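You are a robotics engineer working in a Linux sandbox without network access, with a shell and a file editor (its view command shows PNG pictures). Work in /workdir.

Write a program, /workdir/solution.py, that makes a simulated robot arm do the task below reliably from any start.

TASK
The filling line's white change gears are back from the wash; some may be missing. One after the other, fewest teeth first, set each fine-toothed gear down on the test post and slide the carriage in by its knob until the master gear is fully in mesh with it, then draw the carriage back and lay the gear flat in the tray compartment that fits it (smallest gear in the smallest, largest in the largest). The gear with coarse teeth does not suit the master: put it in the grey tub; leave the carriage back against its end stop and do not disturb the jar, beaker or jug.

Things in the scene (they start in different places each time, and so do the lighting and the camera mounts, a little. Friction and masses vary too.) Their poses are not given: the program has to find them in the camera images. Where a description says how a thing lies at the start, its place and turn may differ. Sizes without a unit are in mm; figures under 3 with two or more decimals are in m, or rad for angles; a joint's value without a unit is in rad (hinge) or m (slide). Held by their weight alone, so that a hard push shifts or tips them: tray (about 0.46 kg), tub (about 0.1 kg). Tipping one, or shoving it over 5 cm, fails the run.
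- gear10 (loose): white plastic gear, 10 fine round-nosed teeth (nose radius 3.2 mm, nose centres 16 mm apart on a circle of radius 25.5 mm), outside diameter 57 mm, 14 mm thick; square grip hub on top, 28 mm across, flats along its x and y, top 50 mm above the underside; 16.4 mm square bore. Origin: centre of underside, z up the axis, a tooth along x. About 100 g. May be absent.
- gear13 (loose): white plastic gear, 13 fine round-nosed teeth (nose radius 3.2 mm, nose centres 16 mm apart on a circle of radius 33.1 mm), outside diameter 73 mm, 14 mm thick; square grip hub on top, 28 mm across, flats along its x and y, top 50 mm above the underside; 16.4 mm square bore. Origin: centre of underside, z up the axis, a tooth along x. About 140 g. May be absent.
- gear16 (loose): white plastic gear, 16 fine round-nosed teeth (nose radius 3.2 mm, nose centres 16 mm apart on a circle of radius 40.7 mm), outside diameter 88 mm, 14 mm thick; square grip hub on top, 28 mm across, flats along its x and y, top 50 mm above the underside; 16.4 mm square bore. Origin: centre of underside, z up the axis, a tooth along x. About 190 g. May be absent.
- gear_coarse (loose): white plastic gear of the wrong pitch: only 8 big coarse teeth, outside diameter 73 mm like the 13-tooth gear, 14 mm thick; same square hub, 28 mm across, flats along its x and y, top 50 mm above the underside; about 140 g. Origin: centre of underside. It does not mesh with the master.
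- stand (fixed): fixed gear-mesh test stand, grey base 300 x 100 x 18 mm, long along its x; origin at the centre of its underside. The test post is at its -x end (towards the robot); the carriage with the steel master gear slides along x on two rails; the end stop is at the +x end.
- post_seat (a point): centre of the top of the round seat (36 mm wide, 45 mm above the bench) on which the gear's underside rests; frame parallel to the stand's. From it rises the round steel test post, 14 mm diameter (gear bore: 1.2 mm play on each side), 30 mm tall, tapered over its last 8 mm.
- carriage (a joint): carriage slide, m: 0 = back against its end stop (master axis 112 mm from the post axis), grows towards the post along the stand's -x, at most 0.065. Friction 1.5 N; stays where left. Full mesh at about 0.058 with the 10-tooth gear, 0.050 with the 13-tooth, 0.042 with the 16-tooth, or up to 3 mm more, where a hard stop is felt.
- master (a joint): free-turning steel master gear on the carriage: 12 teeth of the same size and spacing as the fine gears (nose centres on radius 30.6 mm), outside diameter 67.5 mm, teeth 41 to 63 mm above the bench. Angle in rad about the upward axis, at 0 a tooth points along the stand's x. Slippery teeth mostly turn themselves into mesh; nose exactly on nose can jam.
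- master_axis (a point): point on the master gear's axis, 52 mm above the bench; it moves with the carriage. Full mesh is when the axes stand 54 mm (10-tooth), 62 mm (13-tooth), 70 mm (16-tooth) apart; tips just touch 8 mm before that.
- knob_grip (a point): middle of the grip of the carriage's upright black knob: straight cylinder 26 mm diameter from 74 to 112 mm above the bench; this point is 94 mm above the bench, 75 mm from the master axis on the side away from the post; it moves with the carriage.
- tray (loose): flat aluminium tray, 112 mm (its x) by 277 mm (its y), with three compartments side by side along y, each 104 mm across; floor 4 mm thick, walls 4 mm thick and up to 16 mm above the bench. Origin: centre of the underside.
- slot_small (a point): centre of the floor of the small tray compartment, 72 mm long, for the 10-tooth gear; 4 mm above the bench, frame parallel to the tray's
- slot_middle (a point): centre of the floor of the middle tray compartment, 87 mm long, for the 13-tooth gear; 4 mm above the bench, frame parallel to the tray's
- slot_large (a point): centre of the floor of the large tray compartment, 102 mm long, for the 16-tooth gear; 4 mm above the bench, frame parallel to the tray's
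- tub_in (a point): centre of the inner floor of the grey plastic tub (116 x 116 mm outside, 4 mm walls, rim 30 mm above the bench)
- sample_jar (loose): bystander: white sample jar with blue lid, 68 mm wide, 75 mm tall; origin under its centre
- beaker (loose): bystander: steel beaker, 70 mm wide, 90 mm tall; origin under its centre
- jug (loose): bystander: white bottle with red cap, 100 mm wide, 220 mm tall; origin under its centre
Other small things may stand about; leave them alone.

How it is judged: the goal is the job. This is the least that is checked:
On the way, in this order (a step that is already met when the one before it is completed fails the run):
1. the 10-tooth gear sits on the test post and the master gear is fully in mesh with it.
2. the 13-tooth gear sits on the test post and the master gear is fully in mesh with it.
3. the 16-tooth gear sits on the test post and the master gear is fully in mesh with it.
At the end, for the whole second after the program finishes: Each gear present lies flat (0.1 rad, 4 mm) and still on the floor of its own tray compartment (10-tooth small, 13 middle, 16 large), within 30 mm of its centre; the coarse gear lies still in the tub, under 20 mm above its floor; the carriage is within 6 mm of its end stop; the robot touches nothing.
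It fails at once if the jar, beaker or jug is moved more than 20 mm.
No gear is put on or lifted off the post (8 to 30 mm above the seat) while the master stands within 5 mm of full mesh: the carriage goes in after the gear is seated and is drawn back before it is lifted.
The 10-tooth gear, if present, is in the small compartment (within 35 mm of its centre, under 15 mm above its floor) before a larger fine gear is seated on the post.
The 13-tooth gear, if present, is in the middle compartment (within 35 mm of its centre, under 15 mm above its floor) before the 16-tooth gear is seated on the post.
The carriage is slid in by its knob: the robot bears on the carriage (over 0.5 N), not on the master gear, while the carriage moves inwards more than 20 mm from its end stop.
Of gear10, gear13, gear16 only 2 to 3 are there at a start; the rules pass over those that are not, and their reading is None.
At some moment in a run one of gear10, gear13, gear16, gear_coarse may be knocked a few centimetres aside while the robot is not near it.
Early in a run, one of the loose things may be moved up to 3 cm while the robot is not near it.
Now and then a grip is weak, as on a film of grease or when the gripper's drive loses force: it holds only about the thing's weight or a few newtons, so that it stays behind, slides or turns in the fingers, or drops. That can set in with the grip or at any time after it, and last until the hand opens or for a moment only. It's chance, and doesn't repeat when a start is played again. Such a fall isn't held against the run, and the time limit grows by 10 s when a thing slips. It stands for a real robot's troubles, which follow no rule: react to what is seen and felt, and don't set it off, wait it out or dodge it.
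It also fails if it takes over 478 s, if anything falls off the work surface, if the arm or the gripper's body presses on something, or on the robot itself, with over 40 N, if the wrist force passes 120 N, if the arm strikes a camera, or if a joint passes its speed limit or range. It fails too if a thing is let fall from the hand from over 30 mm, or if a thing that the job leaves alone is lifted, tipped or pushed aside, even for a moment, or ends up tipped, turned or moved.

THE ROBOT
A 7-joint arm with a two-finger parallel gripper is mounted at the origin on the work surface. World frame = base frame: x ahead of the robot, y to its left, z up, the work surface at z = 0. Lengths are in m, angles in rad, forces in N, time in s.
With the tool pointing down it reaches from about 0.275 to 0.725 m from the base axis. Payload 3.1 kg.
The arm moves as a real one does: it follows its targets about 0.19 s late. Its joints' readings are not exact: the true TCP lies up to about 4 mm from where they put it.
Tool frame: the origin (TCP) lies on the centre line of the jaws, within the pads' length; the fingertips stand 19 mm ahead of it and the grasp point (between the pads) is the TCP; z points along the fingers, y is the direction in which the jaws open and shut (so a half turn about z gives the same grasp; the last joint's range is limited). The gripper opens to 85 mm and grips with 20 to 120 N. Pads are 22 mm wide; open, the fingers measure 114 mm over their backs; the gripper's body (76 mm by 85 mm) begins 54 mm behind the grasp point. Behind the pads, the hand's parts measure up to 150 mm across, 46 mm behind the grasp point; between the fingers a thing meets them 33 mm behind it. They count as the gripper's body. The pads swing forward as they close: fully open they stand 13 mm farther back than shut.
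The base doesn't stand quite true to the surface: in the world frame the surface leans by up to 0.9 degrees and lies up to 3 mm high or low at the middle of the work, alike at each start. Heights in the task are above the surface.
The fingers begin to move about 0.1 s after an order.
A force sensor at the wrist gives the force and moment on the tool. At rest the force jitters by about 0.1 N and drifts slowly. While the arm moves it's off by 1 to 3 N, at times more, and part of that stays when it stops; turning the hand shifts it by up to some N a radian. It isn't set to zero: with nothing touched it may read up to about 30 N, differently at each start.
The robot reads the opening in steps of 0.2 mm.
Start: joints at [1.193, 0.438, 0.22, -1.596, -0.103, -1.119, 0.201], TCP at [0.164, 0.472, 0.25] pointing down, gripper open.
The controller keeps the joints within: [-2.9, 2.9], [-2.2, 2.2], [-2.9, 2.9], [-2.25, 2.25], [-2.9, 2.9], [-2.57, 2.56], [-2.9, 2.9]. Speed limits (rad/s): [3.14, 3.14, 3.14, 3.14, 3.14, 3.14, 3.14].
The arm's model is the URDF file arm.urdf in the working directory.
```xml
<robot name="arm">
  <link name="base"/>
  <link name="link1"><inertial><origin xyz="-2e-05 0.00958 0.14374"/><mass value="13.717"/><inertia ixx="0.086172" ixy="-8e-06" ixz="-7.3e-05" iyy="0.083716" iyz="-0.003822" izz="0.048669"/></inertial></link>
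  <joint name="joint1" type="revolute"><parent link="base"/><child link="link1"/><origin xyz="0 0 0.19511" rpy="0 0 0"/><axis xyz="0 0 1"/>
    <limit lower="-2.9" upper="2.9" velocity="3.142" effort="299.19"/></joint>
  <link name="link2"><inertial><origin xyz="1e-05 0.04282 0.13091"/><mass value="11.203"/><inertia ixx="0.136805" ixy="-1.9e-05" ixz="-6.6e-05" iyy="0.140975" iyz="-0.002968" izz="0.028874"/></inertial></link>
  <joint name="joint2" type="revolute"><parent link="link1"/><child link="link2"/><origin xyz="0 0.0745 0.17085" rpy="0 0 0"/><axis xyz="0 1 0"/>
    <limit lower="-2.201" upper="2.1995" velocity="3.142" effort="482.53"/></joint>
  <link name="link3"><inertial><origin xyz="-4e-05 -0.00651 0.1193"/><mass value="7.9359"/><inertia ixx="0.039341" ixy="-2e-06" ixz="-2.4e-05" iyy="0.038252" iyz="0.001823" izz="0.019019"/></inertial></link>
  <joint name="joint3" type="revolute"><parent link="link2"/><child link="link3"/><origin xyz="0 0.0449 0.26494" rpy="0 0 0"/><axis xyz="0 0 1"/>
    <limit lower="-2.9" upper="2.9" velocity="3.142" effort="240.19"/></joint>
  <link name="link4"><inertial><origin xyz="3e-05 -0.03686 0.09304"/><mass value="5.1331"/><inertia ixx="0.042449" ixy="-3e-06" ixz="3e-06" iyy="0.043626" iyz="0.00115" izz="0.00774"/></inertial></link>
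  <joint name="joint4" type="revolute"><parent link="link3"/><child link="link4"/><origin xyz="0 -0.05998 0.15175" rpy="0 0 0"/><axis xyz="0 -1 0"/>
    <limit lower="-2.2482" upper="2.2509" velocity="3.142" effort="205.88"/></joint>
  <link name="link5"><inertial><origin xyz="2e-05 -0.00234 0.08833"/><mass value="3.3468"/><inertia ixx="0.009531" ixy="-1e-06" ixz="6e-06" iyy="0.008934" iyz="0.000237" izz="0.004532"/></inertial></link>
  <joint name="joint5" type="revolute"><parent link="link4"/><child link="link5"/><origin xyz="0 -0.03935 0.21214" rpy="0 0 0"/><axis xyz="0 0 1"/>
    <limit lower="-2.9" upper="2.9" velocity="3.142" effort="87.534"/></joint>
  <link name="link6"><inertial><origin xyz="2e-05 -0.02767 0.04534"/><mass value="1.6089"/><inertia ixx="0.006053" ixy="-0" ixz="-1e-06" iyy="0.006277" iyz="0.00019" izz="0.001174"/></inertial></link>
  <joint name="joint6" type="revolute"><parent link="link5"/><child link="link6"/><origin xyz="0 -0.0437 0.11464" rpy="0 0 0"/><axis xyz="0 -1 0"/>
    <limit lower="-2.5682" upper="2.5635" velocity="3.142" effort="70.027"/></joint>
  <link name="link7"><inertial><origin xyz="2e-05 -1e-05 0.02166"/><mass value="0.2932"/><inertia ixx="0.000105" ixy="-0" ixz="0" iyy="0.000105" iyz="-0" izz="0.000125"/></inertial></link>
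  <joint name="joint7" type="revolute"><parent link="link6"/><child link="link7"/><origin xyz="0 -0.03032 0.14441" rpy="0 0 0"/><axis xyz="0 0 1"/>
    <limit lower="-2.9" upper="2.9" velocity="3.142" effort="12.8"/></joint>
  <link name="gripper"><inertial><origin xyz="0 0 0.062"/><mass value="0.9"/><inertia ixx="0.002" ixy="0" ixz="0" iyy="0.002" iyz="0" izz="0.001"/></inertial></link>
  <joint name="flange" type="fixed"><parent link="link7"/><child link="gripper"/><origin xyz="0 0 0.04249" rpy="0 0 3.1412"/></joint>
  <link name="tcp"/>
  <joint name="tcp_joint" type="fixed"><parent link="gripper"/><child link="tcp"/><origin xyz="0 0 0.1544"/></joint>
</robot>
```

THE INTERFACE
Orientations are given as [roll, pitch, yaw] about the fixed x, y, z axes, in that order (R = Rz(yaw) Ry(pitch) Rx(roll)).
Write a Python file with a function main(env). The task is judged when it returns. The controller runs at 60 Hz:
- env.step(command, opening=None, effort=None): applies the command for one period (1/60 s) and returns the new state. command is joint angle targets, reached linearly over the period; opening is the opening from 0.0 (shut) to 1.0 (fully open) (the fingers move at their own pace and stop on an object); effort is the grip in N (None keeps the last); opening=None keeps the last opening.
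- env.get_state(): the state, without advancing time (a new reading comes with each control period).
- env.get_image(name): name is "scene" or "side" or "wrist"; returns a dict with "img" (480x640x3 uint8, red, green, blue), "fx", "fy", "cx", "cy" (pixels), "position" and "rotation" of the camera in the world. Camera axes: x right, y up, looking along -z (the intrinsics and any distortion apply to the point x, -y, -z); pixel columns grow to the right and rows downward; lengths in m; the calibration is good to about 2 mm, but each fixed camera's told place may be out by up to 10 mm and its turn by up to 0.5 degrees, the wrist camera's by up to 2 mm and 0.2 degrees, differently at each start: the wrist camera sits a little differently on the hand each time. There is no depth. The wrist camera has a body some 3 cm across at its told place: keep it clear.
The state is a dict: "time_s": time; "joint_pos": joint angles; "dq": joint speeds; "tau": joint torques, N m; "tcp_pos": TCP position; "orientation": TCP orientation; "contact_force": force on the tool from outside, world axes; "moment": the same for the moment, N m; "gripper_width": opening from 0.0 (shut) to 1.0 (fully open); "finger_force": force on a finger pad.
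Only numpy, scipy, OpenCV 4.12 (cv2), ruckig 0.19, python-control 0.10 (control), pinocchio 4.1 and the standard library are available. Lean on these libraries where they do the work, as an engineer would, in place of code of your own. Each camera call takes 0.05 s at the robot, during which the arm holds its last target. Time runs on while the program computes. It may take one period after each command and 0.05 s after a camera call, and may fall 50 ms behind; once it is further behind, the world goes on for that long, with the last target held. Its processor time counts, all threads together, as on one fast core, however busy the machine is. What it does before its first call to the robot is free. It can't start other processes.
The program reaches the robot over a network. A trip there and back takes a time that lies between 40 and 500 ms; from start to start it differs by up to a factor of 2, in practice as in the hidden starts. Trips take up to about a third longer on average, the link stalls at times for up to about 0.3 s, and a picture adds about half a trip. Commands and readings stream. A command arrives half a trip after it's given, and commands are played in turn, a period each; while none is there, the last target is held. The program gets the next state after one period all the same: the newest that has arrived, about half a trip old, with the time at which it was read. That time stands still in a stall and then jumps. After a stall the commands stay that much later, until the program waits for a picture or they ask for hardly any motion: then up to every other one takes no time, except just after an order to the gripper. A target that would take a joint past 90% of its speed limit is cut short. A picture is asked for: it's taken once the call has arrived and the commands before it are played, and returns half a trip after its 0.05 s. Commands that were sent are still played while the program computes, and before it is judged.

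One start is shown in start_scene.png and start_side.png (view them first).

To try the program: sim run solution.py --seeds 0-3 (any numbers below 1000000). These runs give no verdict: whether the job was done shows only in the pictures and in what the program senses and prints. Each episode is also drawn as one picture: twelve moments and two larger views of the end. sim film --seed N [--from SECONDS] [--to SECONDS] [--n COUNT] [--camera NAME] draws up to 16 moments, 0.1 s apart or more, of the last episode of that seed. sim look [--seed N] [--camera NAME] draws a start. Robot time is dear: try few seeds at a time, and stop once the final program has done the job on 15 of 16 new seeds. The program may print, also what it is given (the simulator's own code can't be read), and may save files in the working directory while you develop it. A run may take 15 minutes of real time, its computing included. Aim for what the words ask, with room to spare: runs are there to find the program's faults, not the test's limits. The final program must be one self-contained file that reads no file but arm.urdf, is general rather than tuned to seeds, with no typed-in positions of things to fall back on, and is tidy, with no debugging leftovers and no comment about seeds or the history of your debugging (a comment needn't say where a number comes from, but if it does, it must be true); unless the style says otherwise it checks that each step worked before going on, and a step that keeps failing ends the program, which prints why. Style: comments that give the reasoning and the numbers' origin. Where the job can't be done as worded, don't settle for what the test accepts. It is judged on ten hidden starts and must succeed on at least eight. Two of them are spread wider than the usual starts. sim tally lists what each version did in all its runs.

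View /workdir/start_scene.png

View /workdir/start_side.png

```bash
cd /workdir; ls -la; cat arm.urdf | head -50; sim --help; sim run --help; sim look --help; sim film --help; nproc; python -V
```

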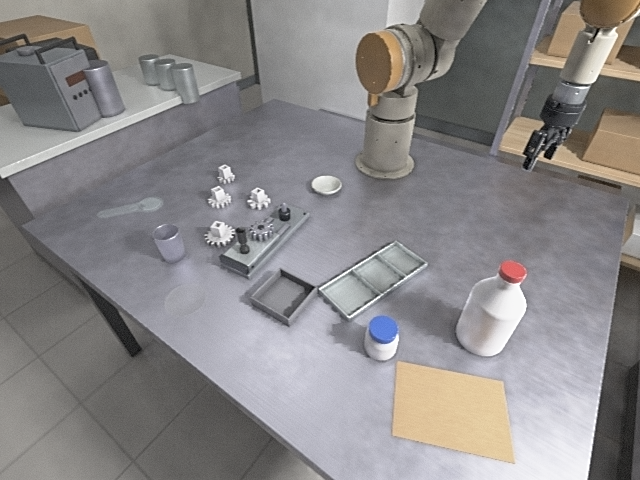

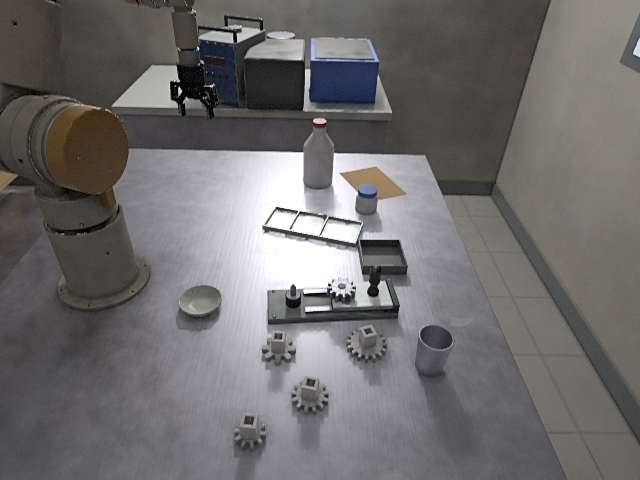

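```text
total 848
drwxr-xr-x  3 agent agent   4096 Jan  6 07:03 .
drwxr-xr-x 23 root  root    4096 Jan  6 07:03 ..
-rw-r--r--  1 agent agent   3505 Jan  1  1970 arm.urdf
drwxr-xr-x  2 agent agent   4096 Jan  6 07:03 pics
-rw-r--r--  1 agent agent 456670 Jan  1  1970 start_scene.png
-rw-r--r--  1 agent agent 390385 Jan  1  1970 start_side.png
<robot name="arm">
  <link name="base"/>
  <link name="link1"><inertial><origin xyz="-2e-05 0.00958 0.14374"/><mass value="13.717"/><inertia ixx="0.086172" ixy="-8e-06" ixz="-7.3e-05" iyy="0.083716" iyz="-0.003822" izz="0.048669"/></inertial></link>
  <joint name="joint1" type="revolute"><parent link="base"/><child link="link1"/><origin xyz="0 0 0.19511" rpy="0 0 0"/><axis xyz="0 0 1"/>
    <limit lower="-2.9" upper="2.9" velocity="3.142" effort="299.19"/></joint>
  <link name="link2"><inertial><origin xyz="1e-05 0.04282 0.13091"/><mass value="11.203"/><inertia ixx="0.136805" ixy="-1.9e-05" ixz="-6.6e-05" iyy="0.140975" iyz="-0.002968" izz="0.028874"/></inertial></link>
  <joint name="joint2" type="revolute"><parent link="link1"/><child link="link2"/><origin xyz="0 0.0745 0.17085" rpy="0 0 0"/><axis xyz="0 1 0"/>
    <limit lower="-2.201" upper="2.1995" velocity="3.142" effort="482.53"/></joint>
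  <link name="link3"><inertial><origin xyz="-4e-05 -0.00651 0.1193"/><mass value="7.9359"/><inertia ixx="0.039341" ixy="-2e-06" ixz="-2.4e-05" iyy="0.038252" iyz="0.001823" izz="0.019019"/></inertial></link>
  <joint name="joint3" type="revolute"><parent link="link2"/><child link="link3"/><origin xyz="0 0.0449 0.26494" rpy="0 0 0"/><axis xyz="0 0 1"/>
    <limit lower="-2.9" upper="2.9" velocity="3.142" effort="240.19"/></joint>
  <link name="link4"><inertial><origin xyz="3e-05 -0.03686 0.09304"/><mass value="5.1331"/><inertia ixx="0.042449" ixy="-3e-06" ixz="3e-06" iyy="0.043626" iyz="0.00115" izz="0.00774"/></inertial></link>
  <joint name="joint4" type="revolute"><parent link="link3"/><child link="link4"/><origin xyz="0 -0.05998 0.15175" rpy="0 0 0"/><axis xyz="0 -1 0"/>
    <limit lower="-2.2482" upper="2.2509" velocity="3.142" effort="205.88"/></joint>
  <link name="link5"><inertial><origin xyz="2e-05 -0.00234 0.08833"/><mass value="3.3468"/><inertia ixx="0.009531" ixy="-1e-06" ixz="6e-06" iyy="0.008934" iyz="0.000237" izz="0.004532"/></inertial></link>
  <joint name="joint5" type="revolute"><parent link="link4"/><child link="link5"/><origin xyz="0 -0.03935 0.21214" rpy="0 0 0"/><axis xyz="0 0 1"/>
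    <limit lower="-2.9" upper="2.9" velocity="3.142" effort="87.534"/></joint>
  <link name="link6"><inertial><origin xyz="2e-05 -0.02767 0.04534"/><mass value="1.6089"/><inertia ixx="0.006053" ixy="-0" ixz="-1e-06" iyy="0.006277" iyz="0.00019" izz="0.001174"/></inertial></link>
  <joint name="joint6" type="revolute"><parent link="link5"/><child link="link6"/><origin xyz="0 -0.0437 0.11464" rpy="0 0 0"/><axis xyz="0 -1 0"/>
    <limit lower="-2.5682" upper="2.5635" velocity="3.142" effort="70.027"/></joint>
  <link name="link7"><inertial><origin xyz="2e-05 -1e-05 0.02166"/><mass value="0.2932"/><inertia ixx="0.000105" ixy="-0" ixz="0" iyy="0.000105" iyz="-0" izz="0.000125"/></inertial></link>
  <joint name="joint7" type="revolute"><parent link="link6"/><child link="link7"/><origin xyz="0 -0.03032 0.14441" rpy="0 0 0"/><axis xyz="0 0 1"/>
    <limit lower="-2.9" upper="2.9" velocity="3.142" effort="12.8"/></joint>
  <link name="gripper"><inertial><origin xyz="0 0 0.062"/><mass value="0.9"/><inertia ixx="0.002" ixy="0" ixz="0" iyy="0.002" iyz="0" izz="0.001"/></inertial></link>
  <joint name="flange" type="fixed"><parent link="link7"/><child link="gripper"/><origin xyz="0 0 0.04249" rpy="0 0 3.1412"/></joint>
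  <link name="tcp"/>
  <joint name="tcp_joint" type="fixed"><parent link="gripper"/><child link="tcp"/><origin xyz="0 0 0.1544"/></joint>
</robot>usage: sim [-h] {run,look,film,tally} ...

positional arguments:
  {run,look,film,tally}

options:
  -h, --help            show this help message and exit
usage: sim run [-h] [--seeds SEEDS] [--film] program

positional arguments:
  program

options:
  -h, --help     show this help message and exit
  --seeds SEEDS
  --film
usage: sim look [-h] [--seed SEED] [--camera CAMERA]

options:
  -h, --help       show this help message and exit
  --seed SEED
  --camera CAMERA
usage: sim film [-h] [--seed SEED] [--from START] [--to STOP] [--n N]
                [--camera CAMERA]

options:
  -h, --help       show this help message and exit
  --seed SEED
  --from START
  --to STOP
  --n N
  --camera CAMERA
4
Python 3.13.15
```

```bash
cd /workdir; for s in 1 2 3 4 5 6; do sim look --seed $s; done; sim look --seed 1 --camera wrist; ls -la pics; sim tally
```

```text
picture: /workdir/pics/look_1.png
picture: /workdir/pics/look_2.png
picture: /workdir/pics/look_3.png
picture: /workdir/pics/look_4.png
picture: /workdir/pics/look_5.png
picture: /workdir/pics/look_6.png
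picture: /workdir/pics/look_7.png
total 3032
drwxr-xr-x 2 agent agent   4096 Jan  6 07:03 .
drwxr-xr-x 3 agent agent   4096 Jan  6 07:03 ..
-rw-r--r-- 1 agent agent 447877 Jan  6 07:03 look_1.png
-rw-r--r-- 1 agent agent 457604 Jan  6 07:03 look_2.png
-rw-r--r-- 1 agent agent 458864 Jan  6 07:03 look_3.png
-rw-r--r-- 1 agent agent 455900 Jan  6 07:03 look_4.png
-rw-r--r-- 1 agent agent 454404 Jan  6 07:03 look_5.png
-rw-r--r-- 1 agent agent 456539 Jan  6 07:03 look_6.png
-rw-r--r-- 1 agent agent 350780 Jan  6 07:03 look_7.png
no runs yet
```

```bash
cd /workdir; mkdir -p dev; python -c "
import cv2,numpy as np
I=[cv2.imread(f'pics/look_{i}.png') for i in range(1,7)]
print(I[0].shape)
cv2.imwrite('dev/m.png',np.vstack([np.hstack(I[:3]),np.hstack(I[3:])]))"
```

View /workdir/dev/m.png

View /workdir/pics/look_7.png

```text
(480, 640, 3)
```

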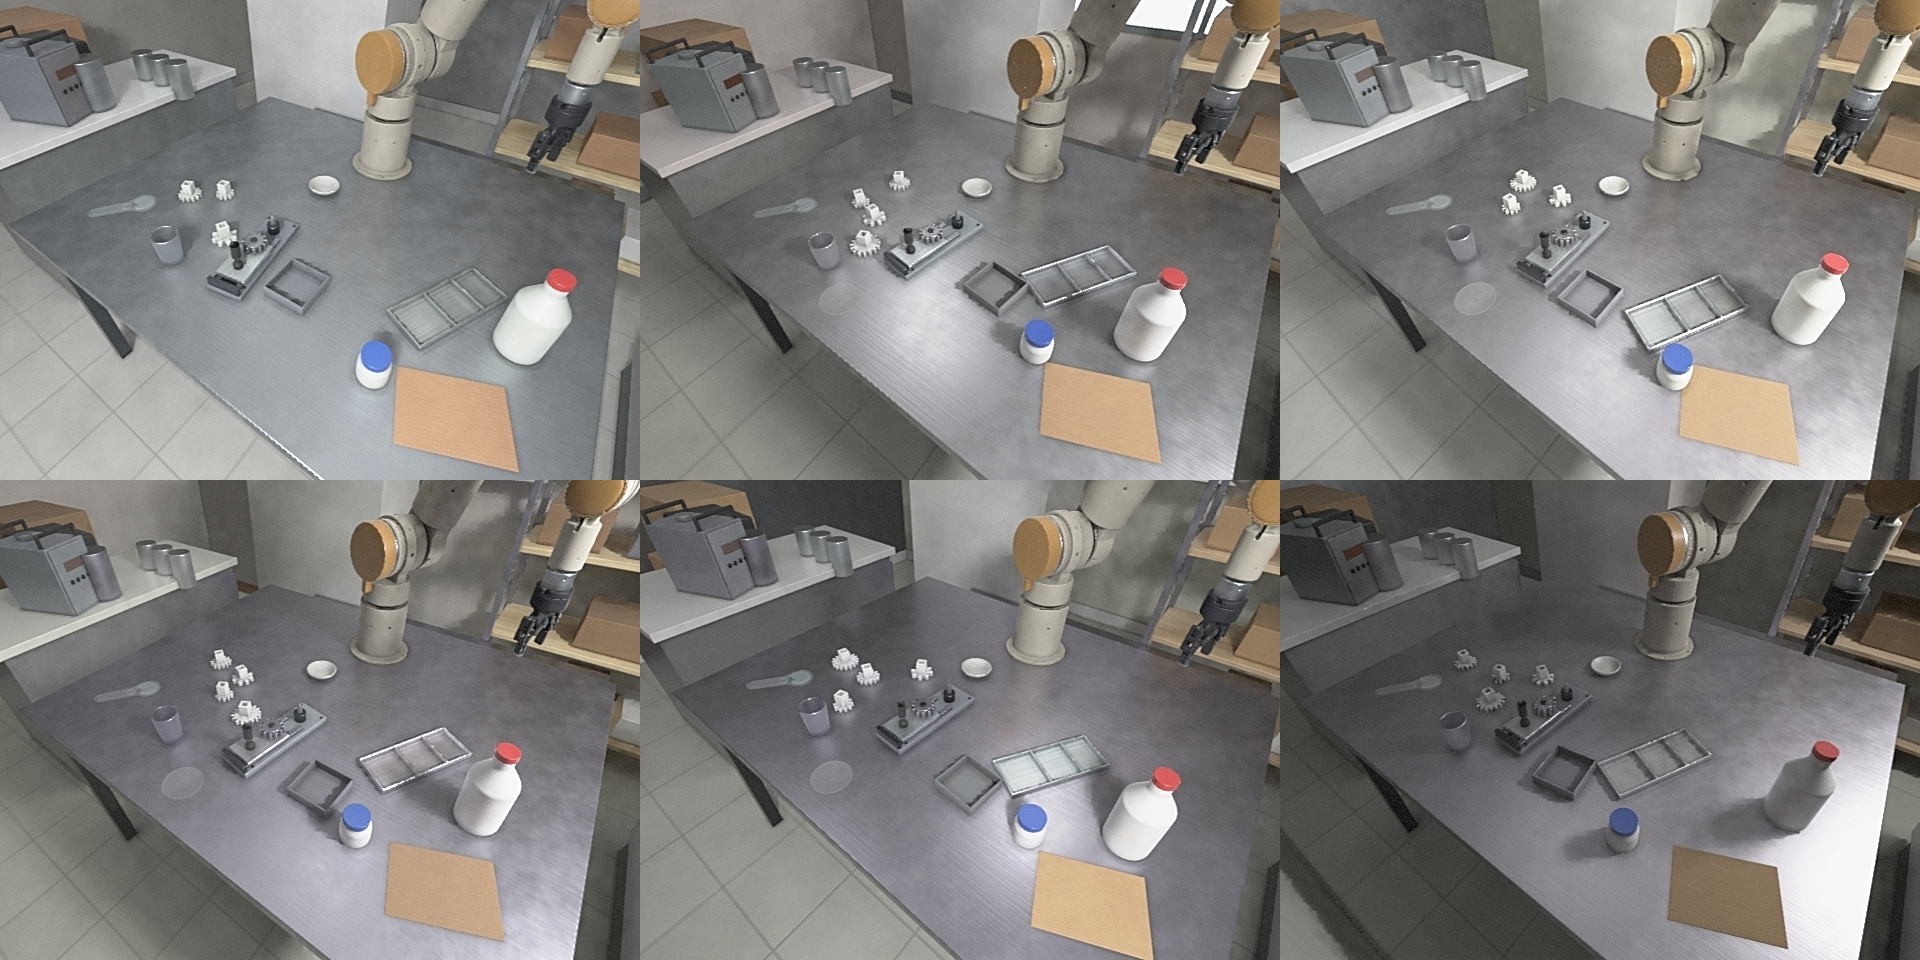

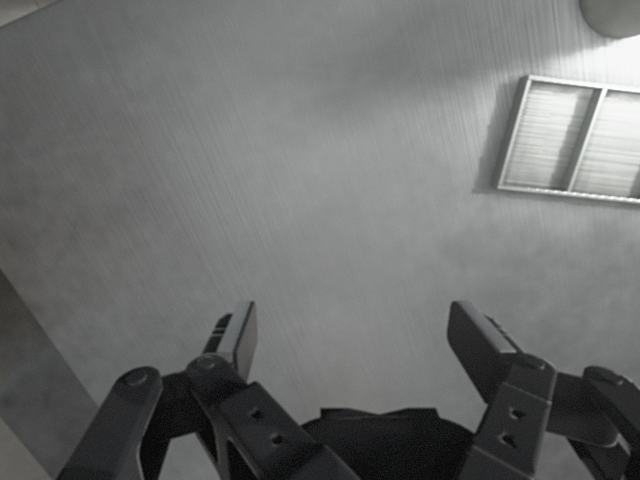

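```bash
cd /workdir; cat > dev/p0.py <<'E'
import numpy as np, time
def main(env):
    np.set_printoptions(precision=4,suppress=True)
    s=env.get_state(); print(s)
    for n in ['scene','side','wrist']:
        d=env.get_image(n); print(n,{k:v for k,v in d.items() if k!='img'}); print(env.get_state()['time_s'])
    q=np.array(s['joint_pos'])
    for i in range(60):
        s=env.step(q+np.array([0,0,0,0,0,0,0.05*(i>5)*min(1,(i-5)/3)]),opening=0.0 if i>5 else None); print(i,round(s['time_s'],3),s['joint_pos'][6],s['gripper_width'],s['finger_force'],s['contact_force'])
E
sim run dev/p0.py --seeds 1
```

```text
seed 1: ran (4.18 s)
  peaks (forces smoothed over 0.04 s; joint_speed as a share of its limit): {'wrist_N': 0.23, 'joint_speed': 0.09}
  printed:
    {'time_s': 0.0, 'joint_pos': array([ 1.1934,  0.438 ,  0.2206, -1.5958, -0.1017, -1.1194,  0.2013]), 'dq': array([-0.0063, -0.001 ,  0.0014,  0.004 ,  0.0013,  0.0028,  0.0017]), 'tau': array([ -0.3303, -88.1807,  -3.4443,  30.3897,  -1.8457,   0.    ,
             0.0071]), 'tcp_pos': array([0.163 , 0.4726, 0.2501]), 'orientation': array([-3.1402,  0.0004,  1.2374]), 'contact_force': array([ 0.7657, -5.0496, -2.2687]), 'moment': array([-0.0512,  0.0063, -0.0561]), 'finger_force': 0.0, 'gripper_width': 0.999718969555035}
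    scene {'fx': 365.1281851142612, 'fy': 365.1281851142612, 'cx': 313.9786305538691, 'cy': 235.56338269325659, 'position': array([1.1034, 0.4612, 0.7066]), 'rotation': array([ 0.8239, -0.0128,  2.1853])}
    0.375
    side {'fx': 452.6389799120659, 'fy': 452.6389799120659, 'cx': 312.5531831853614, 'cy': 244.1345865328245, 'position': array([ 0.5124, -0.8643,  0.7591]), 'rotation': array([ 0.9347,  0.0251, -0.0535])}
    0.9667
    wrist {'fx': 331.04684620515224, 'fy': 331.04684620515224, 'cx': 315.2821227089975, 'cy': 235.63733595818468, 'position': array([0.1728, 0.5541, 0.3745]), 'rotation': array([-0.3204,  0.0025, -0.334 ])}
    1.5083
    0 1.525 0.20129615648717322 0.999718969555035 0.0 [ 0.9587 -4.9726 -2.2938]
    1 1.542 0.2013014396917191 0.999718969555035 0.0 [ 0.9452 -4.899  -2.2255]
    2 1.558 0.20130014340193692 0.999718969555035 0.0 [ 0.7261 -5.0168 -2.2256]
    3 1.575 0.20129665031805524 0.999718969555035 0.0 [ 0.9547 -4.9429 -2.3586]
    4 1.65 0.2013040266088095 0.999718969555035 0.0 [ 0.8768 -4.8825 -2.2393]
    5 1.667 0.2013005980163602 0.999718969555035 0.0 [ 0.9369 -4.9637 -2.2339]
    6 1.683 0.20130148430771436 0.999718969555035 0.0 [ 0.8553 -5.0143 -2.2563]
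    7 1.7 0.20129628889965942 0.999718969555035 0.0 [ 0.8743 -4.9434 -2.2655]
    8 1.717 0.20130214872251018 0.999718969555035 0.0 [ 0.9012 -4.9563 -2.1891]
    9 1.733 0.20130210836160528 0.999718969555035 0.0 [ 0.977  -4.8709 -2.228 ]
    10 1.75 0.20129749361169808 0.999718969555035 0.0 [ 0.8797 -4.9725 -2.1972]
    11 1.767 0.2013002398749874 0.999718969555035 0.0 [ 0.9603 -4.936  -2.2405]
    12 1.775 0.20130019167747656 0.999718969555035 0.0 [ 0.8877 -4.8884 -2.2699]
    13 1.775 0.20130019167747656 0.999718969555035 0.0 [ 0.8877 -4.8884 -2.2699]
    14 1.792 0.20130387074838346 0.999718969555035 0.0 [ 0.7816 -4.908  -2.2278]
    15 1.808 0.20130181806831368 0.999718969555035 0.0 [ 0.9112 -4.8858 -2.2921]
    16 1.825 0.20130269737046877 0.999718969555035 0.0 [ 0.8179 -4.9196 -2.3308]
    17 1.842 0.20130125937360863 0.999718969555035 0.0 [ 0.9007 -4.9313 -2.233 ]
    18 1.858 0.20129977190855017 0.999718969555035 0.0 [ 0.8932 -4.9405 -2.2376]
    19 1.875 0.20130174213891813 0.999718969555035 0.0 [ 1.0312 -4.9775 -2.3684]
    20 1.917 0.20130306283453972 0.999718969555035 0.0 [ 0.782  -4.9319 -2.3743]
    21 1.933 0.20130039146939097 0.999718969555035 0.0 [ 0.9105 -5.044  -2.3797]
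    22 1.95 0.20129811025082664 0.999718969555035 0.0 [ 0.9173 -4.9245 -2.2698]
    23 1.967 0.20129888263902293 0.999718969555035 0.0 [ 0.8149 -4.9284 -2.2025]
    24 1.975 0.201298083858309 0.999718969555035 0.0 [ 0.9041 -5.0647 -2.3144]
    25 1.992 0.20130020857022743 0.999718969555035 0.0 [ 0.8729 -4.8888 -2.284 ]
    26 2.008 0.2013024517393861 0.999718969555035 0.0 [ 1.017  -5.0472 -2.4685]
    27 2.025 0.20129851056720105 0.999718969555035 0.0 [ 0.8579 -4.9862 -2.2468]
    28 2.042 0.20129966479147296 0.999718969555035 0.0 [ 0.8719 -4.876  -2.2112]
    29 2.058 0.20129949914955642 0.999718969555035 0.0 [ 0.8271 -4.9759 -2.2829]
    30 2.075 0.20130291590733268 0.999718969555035 0.0 [ 0.904  -4.9832 -2.2777]
    31 2.092 0.2018444323251862 0.999718969555035 0.0 [ 0.9838 -4.918  -2.367 ]
    32 2.108 0.20459665509986533 0.999718969555035 0.0 [ 0.6918 -4.699  -2.4119]
    33 2.125 0.2090564049488026 0.9846370023419203 0.0 [ 0.791  -4.5707 -2.3744]
    34 2.142 0.21370245162931997 0.9609367681498828 0.0 [ 0.9177 -4.2031 -2.499 ]
    35 2.158 0.21790143634477824 0.9350819672131147 0.0 [ 1.1691 -4.7606 -2.6556]
    36 2.175 0.2217767197867858 0.9092271662763465 0.0 [ 1.3791 -4.4197 -2.4306]
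    37 2.175 0.2217767197867858 0.9092271662763465 0.0 [ 1.3791 -4.4197 -2.4306]
    38 2.183 0.2236408638010878 0.8962997658079626 0.0 [ 1.1291 -4.6457 -2.6515]
    39 2.2 0.22720244216087204 0.8704449648711944 0.0 [ 1.1949 -4.7595 -2.8216]
    40 2.217 0.2304342124508297 0.8445901639344262 0.0 [ 1.2257 -5.0733 -2.7276]
    41 2.233 0.2332982394658033 0.8165807962529275 0.0 [ 1.5645 -4.8902 -2.5136]
    42 2.25 0.23581286932149964 0.7907259953161593 0.0 [ 1.3818 -4.8774 -2.482 ]
    43 2.267 0.23801737606568665 0.7627166276346604 0.0 [ 1.3004 -4.9755 -2.0842]
    44 2.292 0.2408068511631981 0.7196252927400467 0.0 [ 1.3089 -4.784  -2.04  ]
    45 2.308 0.24235685420122413 0.691615925058548 0.0 [ 1.1555 -4.8417 -2.0629]
    46 2.325 0.24368512865855885 0.6636065573770491 0.0 [ 0.9524 -4.9502 -2.2218]
    47 2.342 0.24482839204909607 0.6334426229508197 0.0 [ 0.7645 -4.7975 -2.2905]
    48 2.358 0.24580845525402115 0.6032786885245902 0.0 [ 0.9217 -4.955  -2.1617]
    49 2.375 0.24664126004769468 0.5752693208430912 0.0 [ 0.9534 -4.8357 -2.2841]
    50 2.375 0.24664126004769468 0.5752693208430912 0.0 [ 0.9534 -4.8357 -2.2841]
    51 2.383 0.2470078264785548 0.5601873536299765 0.0 [ 1.0212 -4.8892 -2.3348]
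    52 2.4 0.24766761821780778 0.5300234192037471 0.0 [ 0.8791 -5.0199 -2.1128]
    53 2.417 0.24822665442492806 0.4998594847775175 0.0 [ 0.9574 -4.9878 -2.2921]
    54 2.433 0.24869431585851332 0.46969555035128807 0.0 [ 0.7405 -5.0226 -2.3684]
    55 2.45 0.24909214495577478 0.4395316159250585 0.0 [ 0.9079 -4.9311 -2.3077]
    56 2.467 0.24943440057564278 0.4072131147540984 0.0 [ 0.8987 -5.0099 -2.3595]
    57 2.533 0.25034211898453784 0.28440281030444964 0.0 [ 0.8663 -4.7035 -2.3339]
    58 2.55 0.2504875980998531 0.25208430913348945 0.0 [ 0.8274 -4.8502 -2.4137]
    59 2.567 0.25060375467606133 0.22192037470725995 0.0 [ 0.7755 -4.8022 -2.5441]
seed 1 drawn, picture: /workdir/pics/film_1_1.png
1 run
```

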